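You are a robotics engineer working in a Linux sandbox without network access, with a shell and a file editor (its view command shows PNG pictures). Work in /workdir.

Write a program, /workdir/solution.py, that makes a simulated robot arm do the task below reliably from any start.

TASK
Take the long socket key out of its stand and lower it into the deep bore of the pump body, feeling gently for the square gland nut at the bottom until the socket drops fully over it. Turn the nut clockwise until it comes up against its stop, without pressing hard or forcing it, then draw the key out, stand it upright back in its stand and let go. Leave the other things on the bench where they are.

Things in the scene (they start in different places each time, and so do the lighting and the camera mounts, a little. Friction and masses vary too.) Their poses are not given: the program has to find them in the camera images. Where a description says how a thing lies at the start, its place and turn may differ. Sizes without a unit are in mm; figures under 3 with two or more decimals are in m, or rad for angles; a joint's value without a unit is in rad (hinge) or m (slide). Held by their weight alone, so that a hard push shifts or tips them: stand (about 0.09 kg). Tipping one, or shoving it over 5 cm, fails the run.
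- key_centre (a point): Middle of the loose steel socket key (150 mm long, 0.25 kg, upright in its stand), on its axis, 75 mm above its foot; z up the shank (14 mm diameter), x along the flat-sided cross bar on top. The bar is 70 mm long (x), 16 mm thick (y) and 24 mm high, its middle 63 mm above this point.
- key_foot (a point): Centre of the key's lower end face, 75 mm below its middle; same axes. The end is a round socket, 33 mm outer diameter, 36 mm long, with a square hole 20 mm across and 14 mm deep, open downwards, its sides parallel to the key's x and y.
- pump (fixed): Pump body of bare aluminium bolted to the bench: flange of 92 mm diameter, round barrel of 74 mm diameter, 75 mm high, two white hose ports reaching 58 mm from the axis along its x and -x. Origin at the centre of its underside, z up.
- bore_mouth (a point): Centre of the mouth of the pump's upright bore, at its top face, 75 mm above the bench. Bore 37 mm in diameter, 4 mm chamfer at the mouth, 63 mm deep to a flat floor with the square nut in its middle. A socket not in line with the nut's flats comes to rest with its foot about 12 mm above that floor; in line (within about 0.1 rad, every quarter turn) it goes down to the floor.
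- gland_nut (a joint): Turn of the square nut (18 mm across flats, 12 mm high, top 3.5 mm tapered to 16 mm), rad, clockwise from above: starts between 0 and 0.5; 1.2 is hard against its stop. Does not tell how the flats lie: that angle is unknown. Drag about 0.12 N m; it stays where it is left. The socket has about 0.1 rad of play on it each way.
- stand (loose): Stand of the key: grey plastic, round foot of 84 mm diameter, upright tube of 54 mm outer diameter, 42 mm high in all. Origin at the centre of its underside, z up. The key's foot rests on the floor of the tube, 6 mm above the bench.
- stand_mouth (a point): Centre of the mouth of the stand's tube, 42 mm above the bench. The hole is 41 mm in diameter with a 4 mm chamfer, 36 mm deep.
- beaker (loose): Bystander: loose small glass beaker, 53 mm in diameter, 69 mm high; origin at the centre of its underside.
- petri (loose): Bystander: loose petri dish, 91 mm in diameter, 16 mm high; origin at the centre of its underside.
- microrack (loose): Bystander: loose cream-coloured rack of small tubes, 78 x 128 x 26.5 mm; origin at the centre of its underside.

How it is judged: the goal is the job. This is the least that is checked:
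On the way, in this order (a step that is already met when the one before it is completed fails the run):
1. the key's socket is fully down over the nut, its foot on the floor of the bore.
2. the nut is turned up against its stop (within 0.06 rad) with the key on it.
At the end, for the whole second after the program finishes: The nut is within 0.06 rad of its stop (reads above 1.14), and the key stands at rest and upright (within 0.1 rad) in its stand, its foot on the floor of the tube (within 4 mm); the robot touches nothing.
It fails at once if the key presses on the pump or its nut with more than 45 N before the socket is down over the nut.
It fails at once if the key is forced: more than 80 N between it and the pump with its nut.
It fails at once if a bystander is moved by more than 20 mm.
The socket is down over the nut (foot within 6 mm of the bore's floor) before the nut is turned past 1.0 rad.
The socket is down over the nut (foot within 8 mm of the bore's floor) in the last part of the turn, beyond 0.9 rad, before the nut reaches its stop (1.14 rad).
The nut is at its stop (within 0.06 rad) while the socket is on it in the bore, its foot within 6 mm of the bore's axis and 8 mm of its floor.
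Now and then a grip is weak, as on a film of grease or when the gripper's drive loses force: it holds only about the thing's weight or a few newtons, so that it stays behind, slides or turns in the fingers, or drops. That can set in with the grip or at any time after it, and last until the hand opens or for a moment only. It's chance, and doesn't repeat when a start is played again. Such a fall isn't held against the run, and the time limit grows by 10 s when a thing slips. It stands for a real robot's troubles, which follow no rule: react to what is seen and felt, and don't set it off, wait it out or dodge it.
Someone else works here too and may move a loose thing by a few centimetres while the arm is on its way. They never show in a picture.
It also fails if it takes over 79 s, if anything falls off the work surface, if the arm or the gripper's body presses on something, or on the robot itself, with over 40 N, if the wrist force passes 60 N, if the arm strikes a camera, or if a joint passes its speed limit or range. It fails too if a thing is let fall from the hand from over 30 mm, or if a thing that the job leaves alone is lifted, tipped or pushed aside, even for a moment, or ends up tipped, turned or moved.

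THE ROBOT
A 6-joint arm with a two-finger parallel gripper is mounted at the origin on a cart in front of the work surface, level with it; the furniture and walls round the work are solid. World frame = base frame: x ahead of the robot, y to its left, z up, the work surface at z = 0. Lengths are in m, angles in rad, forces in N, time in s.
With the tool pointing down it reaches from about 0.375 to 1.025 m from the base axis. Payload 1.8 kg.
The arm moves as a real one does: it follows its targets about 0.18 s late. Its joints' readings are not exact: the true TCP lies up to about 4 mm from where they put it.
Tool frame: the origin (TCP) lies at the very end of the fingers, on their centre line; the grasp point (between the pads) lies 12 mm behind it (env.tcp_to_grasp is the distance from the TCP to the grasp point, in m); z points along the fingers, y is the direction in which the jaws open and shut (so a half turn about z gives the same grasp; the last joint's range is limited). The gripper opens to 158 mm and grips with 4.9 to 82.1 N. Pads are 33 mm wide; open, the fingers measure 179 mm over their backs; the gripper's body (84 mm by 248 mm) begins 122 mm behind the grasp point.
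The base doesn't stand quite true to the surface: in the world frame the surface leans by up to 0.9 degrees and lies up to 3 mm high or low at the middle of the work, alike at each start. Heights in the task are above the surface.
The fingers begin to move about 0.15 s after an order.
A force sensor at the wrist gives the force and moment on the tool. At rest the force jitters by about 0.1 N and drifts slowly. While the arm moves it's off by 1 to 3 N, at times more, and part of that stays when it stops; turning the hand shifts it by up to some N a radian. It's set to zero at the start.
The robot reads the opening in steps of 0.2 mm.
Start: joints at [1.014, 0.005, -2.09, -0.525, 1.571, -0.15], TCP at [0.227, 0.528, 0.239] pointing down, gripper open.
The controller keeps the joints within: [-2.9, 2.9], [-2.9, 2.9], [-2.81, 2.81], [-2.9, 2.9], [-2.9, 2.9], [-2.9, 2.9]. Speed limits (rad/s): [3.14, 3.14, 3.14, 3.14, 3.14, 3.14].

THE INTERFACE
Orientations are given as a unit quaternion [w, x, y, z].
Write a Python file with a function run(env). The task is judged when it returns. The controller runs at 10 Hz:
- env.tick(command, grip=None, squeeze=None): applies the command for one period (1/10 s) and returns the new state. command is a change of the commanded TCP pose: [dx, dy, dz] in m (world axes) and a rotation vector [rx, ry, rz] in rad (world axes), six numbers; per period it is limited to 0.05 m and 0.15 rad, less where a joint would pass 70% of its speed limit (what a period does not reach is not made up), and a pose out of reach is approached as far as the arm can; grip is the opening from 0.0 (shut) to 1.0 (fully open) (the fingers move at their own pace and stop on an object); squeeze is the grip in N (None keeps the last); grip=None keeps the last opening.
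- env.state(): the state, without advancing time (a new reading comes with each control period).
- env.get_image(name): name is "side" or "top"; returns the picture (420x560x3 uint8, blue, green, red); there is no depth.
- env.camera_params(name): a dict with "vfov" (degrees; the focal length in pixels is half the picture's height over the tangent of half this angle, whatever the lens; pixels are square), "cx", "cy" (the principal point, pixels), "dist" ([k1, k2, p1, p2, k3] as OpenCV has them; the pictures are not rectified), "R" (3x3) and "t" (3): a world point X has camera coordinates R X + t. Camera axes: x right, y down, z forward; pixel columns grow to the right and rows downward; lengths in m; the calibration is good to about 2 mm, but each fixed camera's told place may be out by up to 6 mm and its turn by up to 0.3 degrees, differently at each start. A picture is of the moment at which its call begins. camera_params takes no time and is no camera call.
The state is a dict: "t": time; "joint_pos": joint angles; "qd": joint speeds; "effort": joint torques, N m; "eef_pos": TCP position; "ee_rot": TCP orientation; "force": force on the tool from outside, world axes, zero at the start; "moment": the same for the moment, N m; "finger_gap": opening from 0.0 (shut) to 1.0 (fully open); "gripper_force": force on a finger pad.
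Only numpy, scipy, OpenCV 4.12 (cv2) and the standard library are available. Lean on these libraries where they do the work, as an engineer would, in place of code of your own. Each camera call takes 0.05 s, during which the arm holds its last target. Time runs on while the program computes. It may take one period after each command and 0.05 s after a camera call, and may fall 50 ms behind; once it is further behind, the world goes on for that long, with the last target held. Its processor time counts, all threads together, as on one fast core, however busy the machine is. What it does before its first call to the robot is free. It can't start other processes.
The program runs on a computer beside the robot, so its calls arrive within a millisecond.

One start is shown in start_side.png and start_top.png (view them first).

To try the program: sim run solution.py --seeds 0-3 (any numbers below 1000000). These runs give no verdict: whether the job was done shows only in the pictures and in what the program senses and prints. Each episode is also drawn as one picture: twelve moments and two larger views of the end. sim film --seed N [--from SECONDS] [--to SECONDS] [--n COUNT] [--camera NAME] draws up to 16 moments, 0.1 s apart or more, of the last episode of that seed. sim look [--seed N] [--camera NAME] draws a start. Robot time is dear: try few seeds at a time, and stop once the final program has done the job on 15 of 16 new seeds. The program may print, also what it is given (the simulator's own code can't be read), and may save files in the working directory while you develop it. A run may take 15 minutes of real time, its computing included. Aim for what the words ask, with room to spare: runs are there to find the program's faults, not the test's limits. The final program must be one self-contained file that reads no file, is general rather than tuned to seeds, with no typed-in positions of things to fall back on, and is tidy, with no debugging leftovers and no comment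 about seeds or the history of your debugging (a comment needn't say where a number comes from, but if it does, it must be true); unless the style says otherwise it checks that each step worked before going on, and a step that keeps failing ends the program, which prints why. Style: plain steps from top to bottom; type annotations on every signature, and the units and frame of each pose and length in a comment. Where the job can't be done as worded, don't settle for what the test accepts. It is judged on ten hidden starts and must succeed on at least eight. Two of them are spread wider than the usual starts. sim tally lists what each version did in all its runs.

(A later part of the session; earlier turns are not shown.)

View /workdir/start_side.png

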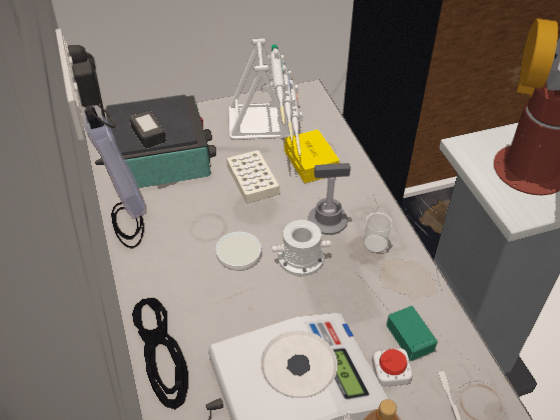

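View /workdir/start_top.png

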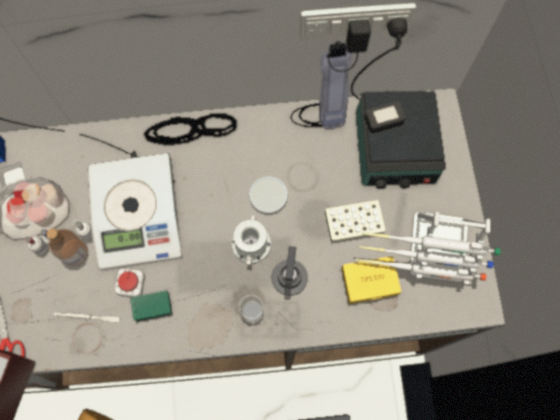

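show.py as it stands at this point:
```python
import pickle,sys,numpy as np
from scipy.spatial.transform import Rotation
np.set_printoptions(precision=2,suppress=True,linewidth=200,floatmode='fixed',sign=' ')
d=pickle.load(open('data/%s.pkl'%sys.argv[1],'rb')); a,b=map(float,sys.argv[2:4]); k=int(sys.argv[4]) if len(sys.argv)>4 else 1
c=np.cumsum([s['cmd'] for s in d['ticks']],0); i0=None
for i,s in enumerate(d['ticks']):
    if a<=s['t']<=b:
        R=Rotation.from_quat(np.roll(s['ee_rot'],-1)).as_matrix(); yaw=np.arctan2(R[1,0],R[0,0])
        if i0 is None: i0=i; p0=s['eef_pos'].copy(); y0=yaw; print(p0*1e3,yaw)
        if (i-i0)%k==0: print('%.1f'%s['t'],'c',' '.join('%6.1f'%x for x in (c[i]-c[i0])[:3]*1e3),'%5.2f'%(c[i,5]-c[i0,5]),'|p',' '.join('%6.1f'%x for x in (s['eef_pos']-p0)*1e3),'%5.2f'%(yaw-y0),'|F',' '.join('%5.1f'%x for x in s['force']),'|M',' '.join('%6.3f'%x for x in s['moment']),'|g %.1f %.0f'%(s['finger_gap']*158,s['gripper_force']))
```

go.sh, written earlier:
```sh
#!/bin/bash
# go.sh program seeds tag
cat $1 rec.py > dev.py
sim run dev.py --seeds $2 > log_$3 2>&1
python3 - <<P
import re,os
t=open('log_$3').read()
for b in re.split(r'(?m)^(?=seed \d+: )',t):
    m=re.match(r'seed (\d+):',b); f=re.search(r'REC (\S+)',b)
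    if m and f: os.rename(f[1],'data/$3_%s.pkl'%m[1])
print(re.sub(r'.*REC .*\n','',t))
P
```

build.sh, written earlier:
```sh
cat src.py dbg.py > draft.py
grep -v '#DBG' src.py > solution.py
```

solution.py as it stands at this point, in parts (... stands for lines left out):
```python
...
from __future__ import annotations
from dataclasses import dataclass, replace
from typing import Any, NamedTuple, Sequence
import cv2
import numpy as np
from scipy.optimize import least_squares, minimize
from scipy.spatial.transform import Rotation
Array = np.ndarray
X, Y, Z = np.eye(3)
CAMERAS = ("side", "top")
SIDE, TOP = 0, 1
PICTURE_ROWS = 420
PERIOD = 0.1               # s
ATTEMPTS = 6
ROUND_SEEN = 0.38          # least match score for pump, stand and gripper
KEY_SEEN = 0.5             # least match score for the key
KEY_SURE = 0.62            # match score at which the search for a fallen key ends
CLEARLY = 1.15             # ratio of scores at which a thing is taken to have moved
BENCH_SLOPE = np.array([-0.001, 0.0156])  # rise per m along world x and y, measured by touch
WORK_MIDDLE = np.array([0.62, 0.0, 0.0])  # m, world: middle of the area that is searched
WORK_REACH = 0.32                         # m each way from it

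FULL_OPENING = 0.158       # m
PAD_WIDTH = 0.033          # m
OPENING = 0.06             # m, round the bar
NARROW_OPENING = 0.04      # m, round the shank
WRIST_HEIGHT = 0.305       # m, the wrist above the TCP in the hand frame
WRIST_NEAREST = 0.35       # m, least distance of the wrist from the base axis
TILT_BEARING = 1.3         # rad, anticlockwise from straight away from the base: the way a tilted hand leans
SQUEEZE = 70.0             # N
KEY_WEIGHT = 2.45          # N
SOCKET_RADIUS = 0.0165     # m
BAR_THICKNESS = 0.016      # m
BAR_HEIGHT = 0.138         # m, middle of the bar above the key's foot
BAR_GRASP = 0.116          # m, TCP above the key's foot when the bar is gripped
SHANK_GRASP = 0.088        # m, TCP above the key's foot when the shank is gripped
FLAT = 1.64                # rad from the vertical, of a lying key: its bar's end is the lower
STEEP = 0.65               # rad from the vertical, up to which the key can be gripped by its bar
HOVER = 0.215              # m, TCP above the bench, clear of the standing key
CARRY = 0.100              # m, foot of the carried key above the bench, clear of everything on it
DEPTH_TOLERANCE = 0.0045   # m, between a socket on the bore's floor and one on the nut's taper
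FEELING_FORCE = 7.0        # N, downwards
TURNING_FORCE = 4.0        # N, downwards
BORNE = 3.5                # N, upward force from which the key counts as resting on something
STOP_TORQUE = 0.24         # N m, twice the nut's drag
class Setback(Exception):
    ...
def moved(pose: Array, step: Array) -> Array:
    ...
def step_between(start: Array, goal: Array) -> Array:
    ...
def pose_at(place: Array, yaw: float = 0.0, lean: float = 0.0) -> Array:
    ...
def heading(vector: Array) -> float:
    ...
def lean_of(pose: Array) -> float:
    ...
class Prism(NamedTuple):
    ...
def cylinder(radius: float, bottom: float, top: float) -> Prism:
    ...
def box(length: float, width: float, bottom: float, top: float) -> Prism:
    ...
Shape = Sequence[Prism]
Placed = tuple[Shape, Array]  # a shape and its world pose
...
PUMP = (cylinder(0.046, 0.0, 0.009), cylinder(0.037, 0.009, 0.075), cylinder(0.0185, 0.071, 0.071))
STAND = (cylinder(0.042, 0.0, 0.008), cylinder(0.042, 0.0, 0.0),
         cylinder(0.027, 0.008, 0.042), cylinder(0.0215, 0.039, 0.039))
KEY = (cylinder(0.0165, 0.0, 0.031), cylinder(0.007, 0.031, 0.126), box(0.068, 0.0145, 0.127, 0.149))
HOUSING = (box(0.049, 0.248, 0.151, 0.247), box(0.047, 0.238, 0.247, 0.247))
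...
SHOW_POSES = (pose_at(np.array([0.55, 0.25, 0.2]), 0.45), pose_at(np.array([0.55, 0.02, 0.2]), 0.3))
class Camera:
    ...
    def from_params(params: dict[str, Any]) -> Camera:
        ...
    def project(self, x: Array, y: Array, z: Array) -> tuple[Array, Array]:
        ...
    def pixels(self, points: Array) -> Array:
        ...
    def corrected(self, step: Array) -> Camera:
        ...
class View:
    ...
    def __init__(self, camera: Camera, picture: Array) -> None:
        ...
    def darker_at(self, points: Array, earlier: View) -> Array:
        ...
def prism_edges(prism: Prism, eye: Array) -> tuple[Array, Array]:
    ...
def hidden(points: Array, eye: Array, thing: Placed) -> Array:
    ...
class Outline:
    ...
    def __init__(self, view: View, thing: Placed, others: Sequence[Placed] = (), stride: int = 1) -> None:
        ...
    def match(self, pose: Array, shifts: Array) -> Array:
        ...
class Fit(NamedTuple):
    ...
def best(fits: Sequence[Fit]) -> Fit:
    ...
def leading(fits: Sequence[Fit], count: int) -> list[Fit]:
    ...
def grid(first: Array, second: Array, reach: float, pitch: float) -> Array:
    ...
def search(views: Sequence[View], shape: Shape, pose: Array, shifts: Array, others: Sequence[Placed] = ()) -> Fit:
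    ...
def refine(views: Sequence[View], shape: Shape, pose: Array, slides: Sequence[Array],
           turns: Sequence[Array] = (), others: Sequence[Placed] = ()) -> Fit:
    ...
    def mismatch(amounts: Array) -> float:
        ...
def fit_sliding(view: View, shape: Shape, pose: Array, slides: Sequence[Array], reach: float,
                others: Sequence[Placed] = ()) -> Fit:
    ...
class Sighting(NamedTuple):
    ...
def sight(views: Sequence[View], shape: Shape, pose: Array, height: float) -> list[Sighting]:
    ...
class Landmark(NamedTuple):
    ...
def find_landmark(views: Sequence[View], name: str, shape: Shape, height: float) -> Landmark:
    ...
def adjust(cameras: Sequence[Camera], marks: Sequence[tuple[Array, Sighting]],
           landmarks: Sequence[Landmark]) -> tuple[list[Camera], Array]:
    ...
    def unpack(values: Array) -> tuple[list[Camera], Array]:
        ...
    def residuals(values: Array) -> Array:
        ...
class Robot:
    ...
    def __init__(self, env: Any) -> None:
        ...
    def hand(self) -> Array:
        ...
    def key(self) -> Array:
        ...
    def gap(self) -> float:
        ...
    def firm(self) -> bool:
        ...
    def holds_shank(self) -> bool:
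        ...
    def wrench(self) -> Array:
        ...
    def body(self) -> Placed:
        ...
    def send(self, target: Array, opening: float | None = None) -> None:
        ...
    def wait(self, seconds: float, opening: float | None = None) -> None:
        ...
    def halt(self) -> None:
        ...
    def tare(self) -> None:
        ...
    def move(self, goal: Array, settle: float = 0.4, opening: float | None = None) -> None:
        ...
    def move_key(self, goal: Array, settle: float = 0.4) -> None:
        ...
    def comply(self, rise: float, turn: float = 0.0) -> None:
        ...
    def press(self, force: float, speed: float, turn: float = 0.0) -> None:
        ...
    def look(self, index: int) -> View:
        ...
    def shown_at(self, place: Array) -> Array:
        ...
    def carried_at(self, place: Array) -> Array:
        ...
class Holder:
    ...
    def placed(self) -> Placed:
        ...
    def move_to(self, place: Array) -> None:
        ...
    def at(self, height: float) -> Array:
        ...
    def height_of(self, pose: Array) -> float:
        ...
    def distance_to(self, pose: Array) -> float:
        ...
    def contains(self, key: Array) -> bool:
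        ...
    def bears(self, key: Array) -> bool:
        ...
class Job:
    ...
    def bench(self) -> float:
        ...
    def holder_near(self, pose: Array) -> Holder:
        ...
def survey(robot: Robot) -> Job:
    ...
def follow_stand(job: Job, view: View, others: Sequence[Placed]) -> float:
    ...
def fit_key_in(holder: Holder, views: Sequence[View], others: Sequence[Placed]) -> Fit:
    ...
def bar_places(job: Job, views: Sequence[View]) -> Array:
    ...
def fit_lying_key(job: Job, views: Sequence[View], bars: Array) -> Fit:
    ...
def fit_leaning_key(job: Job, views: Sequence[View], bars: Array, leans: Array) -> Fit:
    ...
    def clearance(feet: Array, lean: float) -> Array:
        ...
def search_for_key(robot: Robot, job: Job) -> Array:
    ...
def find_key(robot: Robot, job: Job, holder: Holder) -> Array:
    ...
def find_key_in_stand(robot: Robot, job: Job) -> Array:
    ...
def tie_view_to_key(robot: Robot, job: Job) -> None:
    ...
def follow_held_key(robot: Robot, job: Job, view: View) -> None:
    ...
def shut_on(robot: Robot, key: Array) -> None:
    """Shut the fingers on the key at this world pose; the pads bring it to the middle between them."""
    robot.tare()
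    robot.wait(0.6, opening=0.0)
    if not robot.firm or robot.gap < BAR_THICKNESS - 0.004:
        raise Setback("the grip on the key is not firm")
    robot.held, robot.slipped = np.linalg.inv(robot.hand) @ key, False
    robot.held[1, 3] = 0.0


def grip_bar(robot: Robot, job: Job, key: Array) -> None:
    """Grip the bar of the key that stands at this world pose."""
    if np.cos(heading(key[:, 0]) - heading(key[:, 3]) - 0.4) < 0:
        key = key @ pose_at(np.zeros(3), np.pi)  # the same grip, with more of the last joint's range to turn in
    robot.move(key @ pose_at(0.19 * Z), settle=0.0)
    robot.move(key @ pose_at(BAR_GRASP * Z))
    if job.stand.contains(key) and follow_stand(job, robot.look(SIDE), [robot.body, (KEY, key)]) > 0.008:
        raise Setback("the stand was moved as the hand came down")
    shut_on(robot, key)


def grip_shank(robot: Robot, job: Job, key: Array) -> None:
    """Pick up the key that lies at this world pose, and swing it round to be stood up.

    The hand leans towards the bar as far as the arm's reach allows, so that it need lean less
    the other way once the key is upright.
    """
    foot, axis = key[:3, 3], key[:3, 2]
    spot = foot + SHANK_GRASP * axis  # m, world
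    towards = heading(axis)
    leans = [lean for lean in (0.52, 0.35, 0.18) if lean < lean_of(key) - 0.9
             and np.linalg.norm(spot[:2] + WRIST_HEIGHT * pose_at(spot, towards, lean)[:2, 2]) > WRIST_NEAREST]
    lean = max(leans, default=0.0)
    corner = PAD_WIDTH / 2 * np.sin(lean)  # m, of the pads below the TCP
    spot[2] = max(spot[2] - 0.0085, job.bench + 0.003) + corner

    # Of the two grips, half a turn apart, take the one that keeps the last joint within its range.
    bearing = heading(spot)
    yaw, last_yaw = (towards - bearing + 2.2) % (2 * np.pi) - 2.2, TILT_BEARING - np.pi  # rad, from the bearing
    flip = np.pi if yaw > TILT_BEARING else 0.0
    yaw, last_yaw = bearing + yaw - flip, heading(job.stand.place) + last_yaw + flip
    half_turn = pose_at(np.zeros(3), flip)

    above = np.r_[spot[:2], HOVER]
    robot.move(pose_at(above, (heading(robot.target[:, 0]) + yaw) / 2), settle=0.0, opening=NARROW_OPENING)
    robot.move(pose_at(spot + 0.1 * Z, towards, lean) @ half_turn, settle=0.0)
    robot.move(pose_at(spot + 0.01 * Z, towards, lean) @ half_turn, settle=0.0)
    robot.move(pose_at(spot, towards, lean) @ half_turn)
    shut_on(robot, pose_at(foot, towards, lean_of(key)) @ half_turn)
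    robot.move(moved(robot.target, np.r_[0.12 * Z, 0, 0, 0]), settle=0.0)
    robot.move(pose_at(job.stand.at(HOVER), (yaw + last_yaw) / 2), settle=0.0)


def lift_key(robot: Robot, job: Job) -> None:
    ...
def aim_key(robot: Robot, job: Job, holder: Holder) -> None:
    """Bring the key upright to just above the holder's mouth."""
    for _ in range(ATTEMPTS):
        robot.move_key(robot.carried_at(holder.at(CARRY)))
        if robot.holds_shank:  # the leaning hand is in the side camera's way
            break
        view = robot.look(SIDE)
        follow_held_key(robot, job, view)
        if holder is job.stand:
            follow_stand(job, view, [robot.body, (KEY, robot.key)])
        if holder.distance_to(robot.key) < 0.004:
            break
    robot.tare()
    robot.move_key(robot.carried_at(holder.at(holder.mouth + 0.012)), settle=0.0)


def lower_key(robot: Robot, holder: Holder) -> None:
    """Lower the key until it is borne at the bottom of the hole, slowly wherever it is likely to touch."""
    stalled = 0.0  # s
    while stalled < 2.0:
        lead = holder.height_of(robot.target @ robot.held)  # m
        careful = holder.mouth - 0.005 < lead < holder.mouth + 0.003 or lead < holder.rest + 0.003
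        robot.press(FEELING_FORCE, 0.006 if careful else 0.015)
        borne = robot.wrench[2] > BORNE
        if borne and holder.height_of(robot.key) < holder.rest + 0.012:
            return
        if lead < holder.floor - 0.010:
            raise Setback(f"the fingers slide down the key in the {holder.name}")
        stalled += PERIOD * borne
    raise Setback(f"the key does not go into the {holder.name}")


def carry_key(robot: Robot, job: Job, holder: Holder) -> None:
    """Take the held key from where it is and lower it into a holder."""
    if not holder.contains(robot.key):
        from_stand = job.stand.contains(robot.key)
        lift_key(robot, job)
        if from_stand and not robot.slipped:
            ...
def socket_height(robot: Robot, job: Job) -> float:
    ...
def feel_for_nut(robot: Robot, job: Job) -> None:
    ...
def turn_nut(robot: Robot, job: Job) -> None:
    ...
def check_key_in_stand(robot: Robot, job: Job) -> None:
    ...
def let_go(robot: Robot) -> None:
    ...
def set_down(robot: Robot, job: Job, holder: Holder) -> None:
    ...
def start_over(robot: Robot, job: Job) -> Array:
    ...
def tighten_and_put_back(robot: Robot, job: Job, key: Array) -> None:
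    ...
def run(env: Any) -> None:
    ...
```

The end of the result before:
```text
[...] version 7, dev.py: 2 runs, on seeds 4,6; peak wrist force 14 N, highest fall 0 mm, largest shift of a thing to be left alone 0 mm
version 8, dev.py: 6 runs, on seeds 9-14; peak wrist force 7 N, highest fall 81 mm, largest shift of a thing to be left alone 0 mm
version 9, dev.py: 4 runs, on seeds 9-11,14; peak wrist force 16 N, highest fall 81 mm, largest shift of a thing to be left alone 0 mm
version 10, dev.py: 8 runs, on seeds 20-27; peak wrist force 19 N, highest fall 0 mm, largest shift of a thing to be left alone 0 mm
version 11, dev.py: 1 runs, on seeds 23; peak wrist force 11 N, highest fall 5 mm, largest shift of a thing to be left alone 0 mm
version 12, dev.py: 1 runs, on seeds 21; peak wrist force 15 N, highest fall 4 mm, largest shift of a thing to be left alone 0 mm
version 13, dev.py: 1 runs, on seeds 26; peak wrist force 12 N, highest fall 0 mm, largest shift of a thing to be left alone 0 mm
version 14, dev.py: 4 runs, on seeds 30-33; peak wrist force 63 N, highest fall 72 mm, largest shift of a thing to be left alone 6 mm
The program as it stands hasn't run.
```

```bash
cd /workdir && python3 - <<'E'
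exec(open('ed.py').read())
rep('''    robot.tare()
    robot.wait(0.6, opening=0.0)
    if not robot.firm or robot.gap < BAR_THICKNESS - 0.004:
        raise Setback("the grip on the key is not firm")
    robot.held, robot.slipped = np.linalg.inv(robot.hand) @ key, False
    robot.held[1, 3] = 0.0
''','''    robot.tare()
    for _ in range(2):
        robot.wait(0.6, opening=0.0)
        if robot.firm and robot.gap > BAR_THICKNESS - 0.004:
            robot.held, robot.slipped = np.linalg.inv(robot.hand) @ key, False
            robot.held[1, 3] = 0.0
            return
        dbg(robot, 'regrip', robot.gap, robot.state["gripper_force"])  #DBG
        robot.wait(0.5, NARROW_OPENING)
    raise Setback("the grip on the key is not firm")


def feel_down_to(robot: Robot, height: float) -> None:
    """Lower the empty hand slowly until the TCP is at this world z (m), or a finger touches something just above it."""
    robot.tare()
    before = robot.wrench[2]
    while robot.wrench[2] - before < BORNE:
        drop = min(0.02 * PERIOD, robot.target[2, 3] - height)  # m
        if drop < 1e-6:
            robot.wait(0.2)
            return
        robot.send(moved(robot.target, np.r_[-drop * Z, 0, 0, 0]))
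    robot.move(moved(robot.hand, np.r_[0.002 * Z, 0, 0, 0]), settle=0.2)
    dbg(robot, 'touched', robot.hand[2, 3] - height)  #DBG
    if robot.hand[2, 3] > height + 0.010:
        raise Setback("something keeps the fingers from the fallen key")
''')
rep('''    robot.move(pose_at(spot + 0.01 * Z, towards, lean) @ half_turn, settle=0.0)
    robot.move(pose_at(spot, towards, lean) @ half_turn)
''','''    holder = job.holder_near(robot.target)
    free = holder.mouth + 0.005 if holder.distance_to(robot.target) < 0.07 else 0.015  # m above the spot
    robot.move(pose_at(spot + free * Z, towards, lean) @ half_turn, settle=0.1)
    feel_down_to(robot, spot[2])
''')
rep("NARROW_OPENING = 0.04      # m, round the shank","NARROW_OPENING = 0.032     # m, round the shank")
save()
E
sh build.sh; awk 'length>120' solution.py; grep -n NARROW solution.py
(cat draft.py; echo 'DROP_AT=1;DROP_SPREAD=7'; cat inject.py) > drop.py
./go.sh drop.py 30,33 d3 | grep -v '\[\[\|   stand 0\|   stand 1'
```

```text
41:NARROW_OPENING = 0.032     # m, round the shank
728:        robot.wait(0.5, NARROW_OPENING)
781:    robot.move(pose_at(above, (heading(robot.target[:, 0]) + yaw) / 2), settle=0.0, opening=NARROW_OPENING)
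910:    opening = NARROW_OPENING if robot.holds_shank or lean_of(robot.target) > 0.5 else OPENING
seed 30: ran (86.52 s, 0.57 s of it while the program computed)
  peaks (forces smoothed over 0.04 s; joint_speed as a share of its limit): {'wrist_N': 16.89, 'joint_speed': 0.51}
  printed:
      5.0 survey 4 [428.99  66.64  -0.04] [562.42 214.5    2.14]
      6.8 key stand 0.88 [-0.05 -1.94  6.  ] 0.13
     11.7 tie 0.72 [-0.84  0.81]
    DROP 12.4583
    12.9 s: the key is gone from the fingers
     15.4 key bore 0.18 [-4.1  -5.32 24.  ] -1.56
     17.9 fallen 0.66 [511.   140.99  18.57] 1.64 1.4
     24.8 touched 0.0
    26.1 s: the hand met something on its way
    35.1 s: the key does not go into the stand
     41.9 in stand [ 0.63 -0.35  5.66]
     46.3 key stand 0.9 [ 3.26 -3.18  6.  ] 0.11
     51.3 tie 0.79 [0.06 0.19]
     53.0 hold 0.75 0.75 False [-2.57 -0.59 18.56]
     58.4 in bore [ 1.13 -0.58 28.45]
    58.4 s: the key has slipped in the fingers
     60.2 key bore 0.95 [ 2.15 -4.97 24.  ] 0.29
     62.5 in bore [ 1.82 -3.97 24.  ]
     66.2 seated [ 3.39 -1.76 12.89] 0.47 0
     73.4 stop 1.07 [-3.51  3.63  2.2   1.26  1.41  0.29] [-1.19 -3.12 12.84]
     77.7 hold 0.81 0.81 False [-1.92  0.39 37.36]
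     82.9 in stand [ 0.64 -0.43  6.54]
     85.1 key stand 0.89 [0.13 0.24 6.  ] 0.34
    Done: the nut is at its stop and the key is back in its stand.
seed 33: ran (67.59 s, 5.14 s of it while the program computed)
  peaks (forces smoothed over 0.04 s; joint_speed as a share of its limit): {'wrist_N': 9.42, 'joint_speed': 0.47}
  printed:
      5.0 survey 4 [621.2  119.75  -0.02] [474.37  55.65  -0.88]
      6.3 key stand 1.05 [-0.31 -2.14  6.  ] -0.32
     12.1 tie 0.93 [-1.38 -0.11]
    DROP 12.55
    12.9 s: the key is gone from the fingers
     15.4 key bore 0.05 [ 0.11 -3.49 12.  ] 0.35
          4521 174 [0.33, 0.33, 0.29, 0.3, 0.35, 0.19, 0.36, 0.27, 0.08, 0.21, 0.13, 0.17] [(0.56, 0.41, -0.0082), (0.47, 0.23, 0.0025), (0.54, 0.37, 0.012), (0.67, 0.34, -0.0101)]
          4521 691 [0.24, 0.12, 0.34, 0.18, 0.33, 0.07, 0.22, 0.14, 0.22, 0.22, 0.2, 0.16] [(0.4, 1.08, 0.0166), (0.41, 1.54, 0.0215), (0.28, 1.67, 0.0188), (0.3, 1.08, 0.0166)]
     18.1 fallen 0.54 [605.55  98.76  12.04] 0.37 1.51
     25.7 regrip 0.0 12.49
     26.8 regrip 0.0 0.0
    27.3 s: the grip on the key is not firm
     29.7 key bore 0.22 [-2.55 -5.26 24.  ] 1.05
          1476 0 [] []
          1476 691 [0.5, 0.57, 0.46, 0.53, 0.48, 0.55, 0.54, 0.52, 0.44, 0.32, 0.27, 0.38] [(0.76, 1.4, 0.0123), (0.68, 1.47, 0.0169), (0.63, 1.49, 0.0167), (0.66, 1.41, 0.0134)]
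     32.4 fallen 0.76 [487.02 115.91  12.33] 1.4 -0.52
    48.7 s: the key does not go into the stand
    54.5 s: the key does not go into the stand
    60.4 s: the key does not go into the stand
    66.3 s: the key does not go into the stand
    Giving up: the 6 setbacks above were too many.
seed 30 drawn, picture: /workdir/pics/film_58_30.png
seed 33 drawn, picture: /workdir/pics/film_58_33.png
2 run
```

View /workdir/pics/film_58_33.png

```bash
cd /workdir && python3 show.py d3_30 23 36 2; python3 show.py d3_33 35 49 3; sim film --seed 30 --from 24 --to 36 --n 12
```

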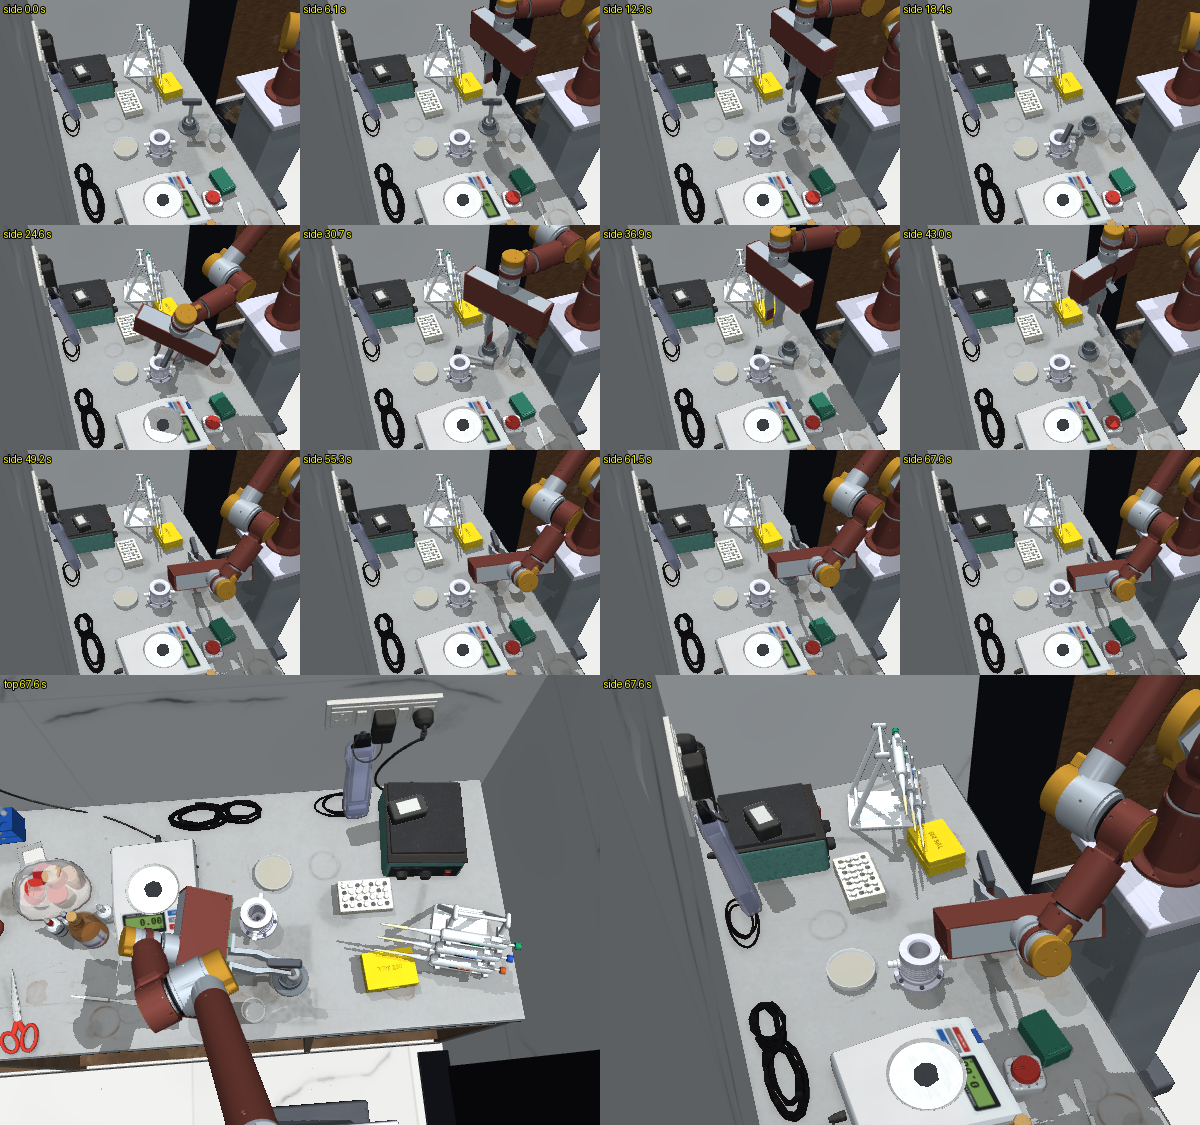

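```text
[ 525.01  227.26   42.37] 1.4043963447525518
23.0 c    0.0    0.0    0.0  0.00 |p    0.0    0.0    0.0  0.00 |F  -0.1   0.1  -0.3 |M  0.795 -0.123  0.005 |g 32.1 0
23.2 c    0.0    0.0   -4.0  0.00 |p    0.0    0.0   -4.0 -0.00 |F  -0.4  -0.1  -0.5 |M  0.786 -0.127  0.001 |g 32.1 0
23.4 c    0.0    0.0   -8.0  0.00 |p    0.0    0.0   -8.0 -0.00 |F   0.2  -0.4  -0.2 |M  0.797 -0.123  0.006 |g 32.1 0
23.6 c    0.0    0.0  -12.0  0.00 |p    0.0    0.0  -12.0 -0.00 |F  -0.4  -0.2   0.1 |M  0.795 -0.120  0.006 |g 32.1 0
23.8 c    0.0    0.0  -16.0  0.00 |p    0.0    0.0  -16.0 -0.00 |F  -0.2  -0.3  -0.2 |M  0.790 -0.124  0.005 |g 32.1 0
24.0 c    0.0    0.0  -20.0  0.00 |p   -0.0    0.0  -20.0  0.00 |F  -0.3  -0.2  -0.3 |M  0.799 -0.124  0.012 |g 32.1 0
24.2 c    0.0    0.0  -24.0  0.00 |p    0.0    0.0  -24.0 -0.00 |F  -0.1   0.1  -0.7 |M  0.791 -0.142 -0.004 |g 32.1 0
24.4 c    0.0    0.0  -27.0  0.00 |p    0.4   -0.2  -27.6 -0.00 |F  -1.4   0.0   3.8 |M  0.291  0.136 -0.135 |g 32.1 2
24.6 c   -0.1   -0.5  -22.5 -0.00 |p    1.8    0.1  -27.9 -0.00 |F  -1.5   0.5   6.8 |M -0.019  0.204 -0.180 |g 32.1 4
24.8 c   -0.1   -0.5  -22.5 -0.00 |p    1.8    0.0  -27.9 -0.00 |F  -1.5   0.6   6.4 |M  0.155  0.220 -0.188 |g 32.1 3
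25.0 c   -0.1   -0.5  -22.5 -0.00 |p    1.8    0.0  -27.9 -0.00 |F  -1.5   0.9   6.2 |M  0.175  0.224 -0.184 |g 32.1 3
25.2 c   -0.1   -0.5  -22.5 -0.00 |p    2.4   -0.7  -27.7 -0.00 |F   1.2  -0.2   3.4 |M  0.217 -0.412  0.139 |g 25.6 2
25.4 c   -0.1   -0.5  -22.5 -0.00 |p    1.8   -1.3  -27.8 -0.00 |F  -1.2  -1.1   6.1 |M -0.296  0.237 -0.046 |g 12.3 73
25.6 c   -0.1   -0.5  -22.5 -0.00 |p    1.8   -1.3  -27.8 -0.00 |F  -1.1  -1.1   6.1 |M -0.312  0.203 -0.034 |g 12.3 73
25.8 c   -0.1   -0.5   -7.3 -0.00 |p   -0.6   -1.1  -27.2 -0.00 |F   0.8  -0.3  -3.2 |M  1.142 -0.342  0.071 |g 12.3 70
26.0 c   -0.1   -0.5   27.6 -0.00 |p   -3.1   -2.7   -8.3  0.00 |F   2.4  -1.4  -5.4 |M  1.155 -1.122  0.264 |g 12.3 70
26.2 c   -3.6   -3.1   -0.0 -0.00 |p   -0.3   -0.1   10.1 -0.00 |F   2.4   2.4  -0.1 |M  1.277 -0.463  0.142 |g 12.3 70
26.4 c   -3.4   -3.1    4.0 -0.00 |p   -2.0   -1.3    0.3 -0.00 |F   1.9   1.8  -1.4 |M  1.306 -0.495  0.126 |g 12.3 70
26.6 c   -3.4   -3.1   23.5 -0.00 |p   -3.2   -2.8    1.5 -0.00 |F   4.0   1.0  -5.0 |M  1.399 -1.236  0.281 |g 12.3 70
26.8 c   -3.4   -3.1   47.2 -0.00 |p   -8.0   -4.5   19.4  0.00 |F  -1.4  -0.2  -3.9 |M  1.262 -0.091 -0.105 |g 12.3 70
27.0 c   -3.4   -3.1   58.6 -0.00 |p   -3.2   -2.8   45.2 -0.00 |F  -0.5  -0.2  -3.0 |M  1.055 -0.241  0.030 |g 12.3 70
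27.2 c   -2.8   -3.2   59.5 -0.02 |p   -3.5   -3.1   54.1 -0.00 |F   0.0  -0.3  -3.2 |M  1.132 -0.232  0.009 |g 12.3 70
27.4 c   -1.2   -3.5   62.1 -0.08 |p   -1.6   -3.8   57.5 -0.05 |F   0.2   0.0  -2.6 |M  1.107 -0.243  0.031 |g 12.3 70
27.6 c    1.3   -4.0   66.1 -0.17 |p   -0.6   -4.2   59.6 -0.15 |F  -0.6  -0.7  -3.1 |M  1.186 -0.108  0.004 |g 12.3 70
27.8 c    4.6   -4.6   71.3 -0.28 |p    2.2   -4.6   63.9 -0.29 |F  -0.3   0.6  -3.7 |M  1.194 -0.025  0.007 |g 12.3 70
28.0 c    8.5   -5.4   77.6 -0.42 |p    5.5   -5.2   69.1 -0.46 |F   0.0  -0.6  -3.8 |M  1.205  0.108  0.009 |g 12.3 70
28.2 c   12.9   -6.2   84.6 -0.58 |p    9.4   -5.8   75.3 -0.65 |F  -0.7   0.2  -3.1 |M  1.254  0.256 -0.006 |g 12.3 70
28.4 c   17.7   -7.1   92.1 -0.75 |p   13.6   -6.6   82.4 -0.84 |F  -0.4  -0.1  -2.5 |M  1.322  0.406 -0.005 |g 12.3 70
28.6 c   22.7   -8.1  100.0 -0.92 |p   19.4   -6.8   93.5 -1.02 |F   0.5   0.4  -3.5 |M  1.358  0.482  0.027 |g 12.3 70
28.8 c   27.7   -9.1  108.0 -1.10 |p   22.5   -8.5   99.6 -1.19 |F  -0.3  -0.5  -3.9 |M  1.508  0.660 -0.036 |g 12.3 70
29.0 c   32.7  -10.1  115.9 -1.28 |p   27.5   -9.5  107.4 -1.36 |F  -0.5  -0.3  -2.9 |M  1.620  0.655 -0.002 |g 12.3 70
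29.2 c   37.4  -11.0  123.4 -1.44 |p   32.2  -10.4  114.8 -1.54 |F  -0.3   0.9  -3.1 |M  1.736  0.657  0.007 |g 12.3 70
29.4 c   41.8  -11.8  130.4 -1.60 |p   37.0  -11.2  122.1 -1.73 |F   0.2   0.1  -3.5 |M  1.864  0.608  0.011 |g 12.3 70
29.6 c   45.8  -12.6  136.6 -1.74 |p   41.5  -11.9  128.9 -1.95 |F  -0.0  -0.5  -3.6 |M  1.964  0.518  0.017 |g 12.3 70
29.8 c   49.0  -13.2  141.9 -1.85 |p   44.9  -10.7  135.0 -2.19 |F   0.7   0.0  -3.4 |M  2.038  0.449  0.003 |g 12.3 70
30.0 c   51.6  -13.7  145.9 -1.94 |p   48.3   -9.1  140.8 -2.44 |F  -0.1   0.0  -3.2 |M  2.082  0.372  0.010 |g 12.3 70
30.2 c   53.2  -14.0  148.4 -2.00 |p   50.7   -9.4  144.5 -2.68 |F   0.4   0.4  -3.0 |M  2.109  0.282  0.004 |g 12.3 70
30.4 c   53.8  -14.1  149.3 -2.02 |p   52.3   -9.7  146.9 -2.84 |F   0.5  -0.0  -2.8 |M  2.124  0.228  0.020 |g 12.3 70
30.6 c   53.8  -14.1  149.3 -2.02 |p   52.9  -11.6  146.9 -2.89 |F   0.2  -0.5  -3.1 |M  2.135  0.208 -0.000 |g 12.3 70
30.8 c   53.8  -14.1  149.3 -2.02 |p   53.5  -13.5  146.1 -2.90 |F   0.0  -0.4  -3.0 |M  2.134  0.184  0.014 |g 12.3 70
31.0 c   53.8  -14.1  149.3 -2.02 |p   53.7  -14.2  145.9 -2.90 |F   0.2   0.1  -3.0 |M  2.144  0.199  0.017 |g 12.3 70
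31.2 c   53.8  -14.1  137.4 -2.02 |p   53.8  -14.3  144.9 -2.90 |F   0.5  -0.2  -2.0 |M  2.065  0.185  0.023 |g 12.3 70
31.4 c   53.8  -14.1  115.3 -2.02 |p   55.7  -13.2  132.4 -2.90 |F   0.8  -0.8  -1.9 |M  2.044  0.145  0.072 |g 12.3 70
31.6 c   53.8  -14.1  103.3 -2.02 |p   53.1  -14.6  109.5 -2.89 |F   0.3  -0.4  -3.3 |M  2.241  0.189 -0.010 |g 12.3 70
31.8 c   53.8  -14.1  100.3 -2.02 |p   53.6  -14.3  100.1 -2.90 |F   0.2  -0.0  -2.9 |M  2.162  0.185  0.011 |g 12.3 70
32.0 c   53.8  -14.1   97.3 -2.02 |p   53.9  -14.1   96.9 -2.90 |F   0.2  -0.2  -3.1 |M  2.143  0.188  0.001 |g 12.3 70
32.2 c   53.8  -14.1   94.3 -2.02 |p   53.7  -14.2   93.6 -2.90 |F   0.1  -0.3  -2.7 |M  2.150  0.184  0.007 |g 12.3 70
32.4 c   53.8  -14.1   93.1 -2.02 |p   53.5  -14.3   90.8 -2.90 |F  -0.1  -0.5  -2.8 |M  2.150  0.200 -0.008 |g 12.3 70
32.6 c   53.8  -14.1   91.9 -2.02 |p   53.7  -14.2   89.5 -2.90 |F   0.2  -0.2  -2.7 |M  2.157  0.183  0.002 |g 12.3 70
32.8 c   53.8  -14.1   90.7 -2.02 |p   53.6  -14.2   88.2 -2.90 |F   0.2  -0.0  -2.9 |M  2.139  0.188  0.008 |g 12.3 70
33.0 c   53.8  -14.1   89.5 -2.02 |p   53.7  -14.3   87.2 -2.90 |F  -0.2   0.0  -1.7 |M  1.840  0.244 -0.112 |g 12.3 70
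33.2 c   53.8  -14.1   88.3 -2.02 |p   54.5  -14.2   86.8 -2.90 |F  -0.7   0.1   1.4 |M  1.073  0.290 -0.268 |g 12.3 70
33.4 c   53.8  -14.1   88.2 -2.02 |p   55.2  -14.2   86.5 -2.90 |F  -1.4   0.2   4.6 |M  0.206  0.330 -0.429 |g 12.3 70
33.6 c   53.7  -14.1   88.3 -2.02 |p   55.4  -14.2   86.4 -2.90 |F  -1.7   0.1   5.9 |M -0.114  0.331 -0.489 |g 12.3 70
33.8 c   53.7  -14.1   88.5 -2.02 |p   55.4  -14.2   86.4 -2.90 |F  -1.5   0.1   5.9 |M -0.115  0.329 -0.482 |g 12.3 70
34.0 c   53.7  -14.1   88.6 -2.02 |p   55.3  -14.2   86.4 -2.90 |F  -1.6   0.1   6.0 |M -0.119  0.336 -0.483 |g 12.3 70
34.2 c   53.6  -14.1   88.8 -2.02 |p   55.4  -14.2   86.4 -2.90 |F  -1.7   0.3   5.9 |M -0.108  0.339 -0.491 |g 12.3 70
34.4 c   53.6  -14.1   89.0 -2.02 |p   55.3  -14.2   86.4 -2.90 |F  -1.6   0.1   5.9 |M -0.107  0.328 -0.485 |g 12.3 70
34.6 c   53.5  -14.1   89.1 -2.02 |p   55.3  -14.2   86.4 -2.90 |F  -1.8   0.1   6.0 |M -0.111  0.351 -0.497 |g 12.3 70
34.8 c   53.5  -14.1   89.3 -2.02 |p   55.3  -14.2   86.4 -2.90 |F  -1.7   0.2   5.9 |M -0.117  0.339 -0.494 |g 12.3 70
35.0 c   53.4  -14.1   89.4 -2.02 |p   55.3  -14.2   86.4 -2.90 |F  -1.8   0.1   6.2 |M -0.112  0.351 -0.504 |g 12.3 70
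35.2 c   53.4  -14.1   89.9 -2.02 |p   55.3  -14.2   86.4 -2.90 |F  -1.7   0.1   5.9 |M -0.122  0.336 -0.493 |g 12.3 70
35.4 c   53.3  -14.1   91.9 -2.02 |p   55.3  -14.2   86.4 -2.90 |F  -1.8   0.2   6.0 |M -0.118  0.340 -0.501 |g 12.3 70
35.6 c   53.3  -14.1  106.8 -2.02 |p   54.7  -14.4   86.5 -2.90 |F   0.7   0.5   0.8 |M  1.295  0.052  0.093 |g 12.3 70
35.8 c   53.3  -14.1  134.5 -2.02 |p   49.8  -16.4  101.8 -2.88 |F  -0.1   0.4  -4.3 |M  2.242  0.224 -0.048 |g 12.3 70
[ 267.11  461.32  228.52] 1.0512746206603156
35.1 c    0.0    0.0    0.0  0.00 |p    0.0    0.0    0.0  0.00 |F  -1.4   0.6  -0.8 |M  0.021  0.030 -0.006 |g 32.1 0
35.4 c   61.4  -81.5   -3.1 -0.15 |p   54.1  -71.1   -2.4 -0.13 |F  -0.2   1.5   1.9 |M -0.007  0.014  0.009 |g 32.1 0
35.7 c  127.4 -169.0   -6.4 -0.32 |p  118.2 -155.0   -5.3 -0.29 |F  -0.3   0.2   0.4 |M -0.033 -0.010  0.002 |g 32.1 0
36.0 c  188.8 -250.5   -9.4 -0.47 |p  179.3 -241.3   -9.8 -0.45 |F  -1.6  -1.5  -0.7 |M -0.057  0.046  0.003 |g 32.1 0
36.3 c  236.8 -314.0  -11.8 -0.59 |p  236.2 -316.0  -11.9 -0.59 |F   1.5   0.1  -1.4 |M -0.080 -0.039 -0.003 |g 32.1 0
36.6 c  262.1 -347.6  -13.1 -0.65 |p  275.9 -368.5  -13.9 -0.69 |F   0.1  -0.8  -1.0 |M -0.077 -0.045 -0.005 |g 32.1 0
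36.9 c  263.9 -350.0  -21.1 -0.73 |p  293.6 -387.5  -14.8 -0.74 |F  -0.3  -0.3  -0.7 |M -0.072  0.047  0.008 |g 32.1 0
37.2 c  263.9 -350.0  -52.4 -1.02 |p  296.8 -388.3  -32.4 -0.91 |F   0.3  -0.5   0.8 |M -0.055 -0.097 -0.006 |g 32.1 0
37.5 c  263.9 -350.0  -87.3 -1.34 |p  297.2 -388.6  -67.5 -1.22 |F   1.4  -0.9  -0.3 |M -0.164 -0.345 -0.007 |g 32.1 0
37.8 c  263.9 -350.0 -103.9 -1.49 |p  296.8 -389.4  -97.6 -1.49 |F   1.0  -0.6  -0.6 |M -0.318 -0.510 -0.018 |g 32.1 0
38.1 c  263.9 -350.0 -130.8 -1.49 |p  296.1 -388.8 -110.8 -1.57 |F  -0.2  -0.2   0.2 |M -0.335 -0.411  0.005 |g 32.1 0
38.4 c  263.9 -350.0 -175.6 -1.49 |p  295.9 -388.9 -150.5 -1.57 |F   1.2  -0.2  -0.4 |M -0.356 -0.511 -0.001 |g 32.1 0
38.7 c  263.9 -350.0 -188.9 -1.49 |p  294.7 -388.8 -185.3 -1.57 |F   0.6  -0.6  -1.1 |M -0.371 -0.524  0.005 |g 32.1 0
39.0 c  263.9 -350.0 -190.9 -1.49 |p  295.5 -388.8 -188.8 -1.57 |F   0.3  -0.4  -0.3 |M -0.354 -0.493 -0.010 |g 32.1 0
39.3 c  263.9 -350.0 -196.9 -1.49 |p  294.8 -388.8 -194.0 -1.57 |F   0.2  -0.1  -0.3 |M -0.354 -0.496 -0.004 |g 32.1 0
39.6 c  263.9 -350.0 -202.9 -1.49 |p  294.8 -388.8 -200.1 -1.57 |F   0.5  -0.3  -0.8 |M -0.347 -0.515 -0.006 |g 32.1 0
39.9 c  263.9 -350.0 -203.9 -1.49 |p  294.6 -388.8 -204.4 -1.57 |F   0.1  -0.4  -0.6 |M -0.354 -0.506  0.002 |g 32.1 0
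40.2 c  263.9 -350.0 -203.9 -1.49 |p  294.9 -388.7 -204.4 -1.57 |F   0.4  -0.3  -0.4 |M -0.356 -0.501 -0.005 |g 32.1 0
40.5 c  263.9 -350.0 -203.9 -1.49 |p  294.9 -388.8 -204.5 -1.57 |F   0.1  -0.5  -0.3 |M -0.377 -0.492 -0.004 |g 12.8 70
40.8 c  263.9 -350.0 -199.8 -1.49 |p  294.9 -388.8 -204.5 -1.57 |F   0.3  -0.5  -0.3 |M -0.379 -0.487 -0.006 |g 12.8 70
41.1 c  263.9 -350.0 -153.8 -1.49 |p  289.2 -388.2 -188.9 -1.57 |F  -1.0  -0.3  -3.8 |M -0.444 -0.623  0.001 |g 12.8 70
41.4 c  263.9 -350.0  -99.0 -1.49 |p  292.4 -388.6 -133.3 -1.57 |F   0.2  -0.1  -3.2 |M -0.441 -0.670 -0.008 |g 12.8 70
41.7 c  261.0 -350.6  -81.5 -1.51 |p  293.6 -388.7  -91.6 -1.57 |F   1.3  -0.3  -2.0 |M -0.422 -0.706 -0.020 |g 12.8 70
42.0 c  228.2 -356.4  -54.7 -1.74 |p  278.9 -390.9  -72.7 -1.68 |F   0.6   0.5  -3.1 |M -0.451 -0.620 -0.001 |g 12.8 70
42.3 c  189.0 -363.4  -22.8 -2.01 |p  241.1 -401.0  -40.1 -1.95 |F   0.9  -1.6  -1.5 |M -0.269 -0.200 -0.002 |g 12.6 70
42.6 c  178.1 -365.3  -14.0 -2.08 |p  212.1 -405.5  -16.1 -2.15 |F  -0.4  -0.1  -1.8 |M -0.089  0.089 -0.000 |g 12.6 70
42.9 c  178.1 -365.7  -17.3 -2.15 |p  209.0 -406.1  -14.1 -2.20 |F  -0.0  -0.6  -2.9 |M  0.015  0.065  0.009 |g 12.6 70
43.2 c  177.9 -366.5  -24.9 -2.30 |p  207.5 -405.9  -19.8 -2.30 |F   0.2  -1.0  -1.0 |M  0.406 -0.010  0.012 |g 12.6 70
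43.5 c  177.8 -367.5  -33.6 -2.47 |p  206.2 -405.7  -30.6 -2.45 |F  -0.0   0.2  -1.9 |M  1.130  0.024 -0.014 |g 12.6 70
43.8 c  177.6 -368.2  -40.2 -2.60 |p  206.2 -405.9  -39.5 -2.63 |F   0.5   0.5  -2.3 |M  1.677 -0.181  0.008 |g 12.6 70
44.1 c  177.6 -368.3  -41.7 -2.63 |p  207.0 -406.2  -44.3 -2.76 |F   0.7   0.1  -3.1 |M  1.922 -0.296  0.007 |g 12.6 70
44.4 c  177.6 -368.3  -41.7 -2.63 |p  208.0 -407.0  -42.7 -2.78 |F   0.1  -0.2  -2.6 |M  1.882 -0.284  0.005 |g 12.6 70
44.7 c  177.6 -368.3  -45.1 -2.63 |p  208.3 -407.0  -42.5 -2.78 |F   0.3  -0.1  -2.5 |M  1.873 -0.271  0.005 |g 12.6 70
45.0 c  177.6 -368.3  -75.8 -2.63 |p  210.8 -406.2  -56.2 -2.78 |F   1.5   0.4  -1.4 |M  1.819 -0.307  0.072 |g 12.6 70
45.3 c  177.6 -368.3  -89.2 -2.63 |p  208.0 -407.2  -84.9 -2.77 |F   0.2  -0.4  -3.4 |M  1.965 -0.284 -0.012 |g 12.6 70
45.6 c  177.6 -368.3  -93.7 -2.63 |p  208.7 -406.9  -91.4 -2.78 |F   0.4   0.1  -2.3 |M  1.895 -0.280  0.010 |g 12.6 70
45.9 c  177.6 -368.3  -98.2 -2.63 |p  208.5 -407.0  -96.2 -2.78 |F   0.3   0.0  -2.4 |M  1.886 -0.267 -0.002 |g 12.6 70
46.2 c  177.6 -368.3 -100.0 -2.63 |p  208.4 -407.0  -99.6 -2.78 |F   0.3   0.1  -2.6 |M  1.902 -0.281  0.002 |g 12.6 70
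46.5 c  177.6 -368.3 -101.8 -2.63 |p  208.4 -407.0 -101.4 -2.78 |F   0.4   0.2  -2.6 |M  1.896 -0.286 -0.003 |g 12.6 70
46.8 c  177.6 -368.3 -103.6 -2.63 |p  209.1 -407.1 -102.4 -2.78 |F  -1.8   1.0   3.3 |M  0.577  0.270 -0.472 |g 12.6 70
47.1 c  177.4 -368.2 -103.4 -2.63 |p  209.8 -407.2 -102.6 -2.78 |F  -2.5   1.6   8.0 |M -0.501  0.673 -0.788 |g 12.6 70
47.4 c  177.1 -368.0 -102.9 -2.63 |p  209.8 -407.2 -102.6 -2.78 |F  -2.6   1.4   8.1 |M -0.503  0.673 -0.791 |g 12.6 70
47.7 c  176.9 -367.9 -102.5 -2.63 |p  209.8 -407.2 -102.6 -2.78 |F  -2.8   1.5   8.1 |M -0.524  0.698 -0.797 |g 12.6 70
48.0 c  176.6 -367.7 -102.0 -2.63 |p  209.7 -407.1 -102.6 -2.78 |F  -2.6   0.9   7.7 |M -0.523  0.652 -0.750 |g 12.6 70
48.3 c  176.3 -367.6 -101.6 -2.63 |p  209.6 -407.0 -102.7 -2.78 |F  -2.6   0.5   7.2 |M -0.527  0.614 -0.712 |g 12.6 70
48.6 c  176.1 -367.6 -101.3 -2.63 |p  209.6 -406.9 -102.7 -2.78 |F  -2.5   0.1   6.9 |M -0.529  0.617 -0.713 |g 12.6 70
48.9 c  175.9 -367.5 -100.0 -2.63 |p  209.6 -406.9 -102.7 -2.78 |F  -2.3  -0.1   6.9 |M -0.491  0.580 -0.680 |g 12.6 70
picture: /workdir/pics/part_2_30.png
```

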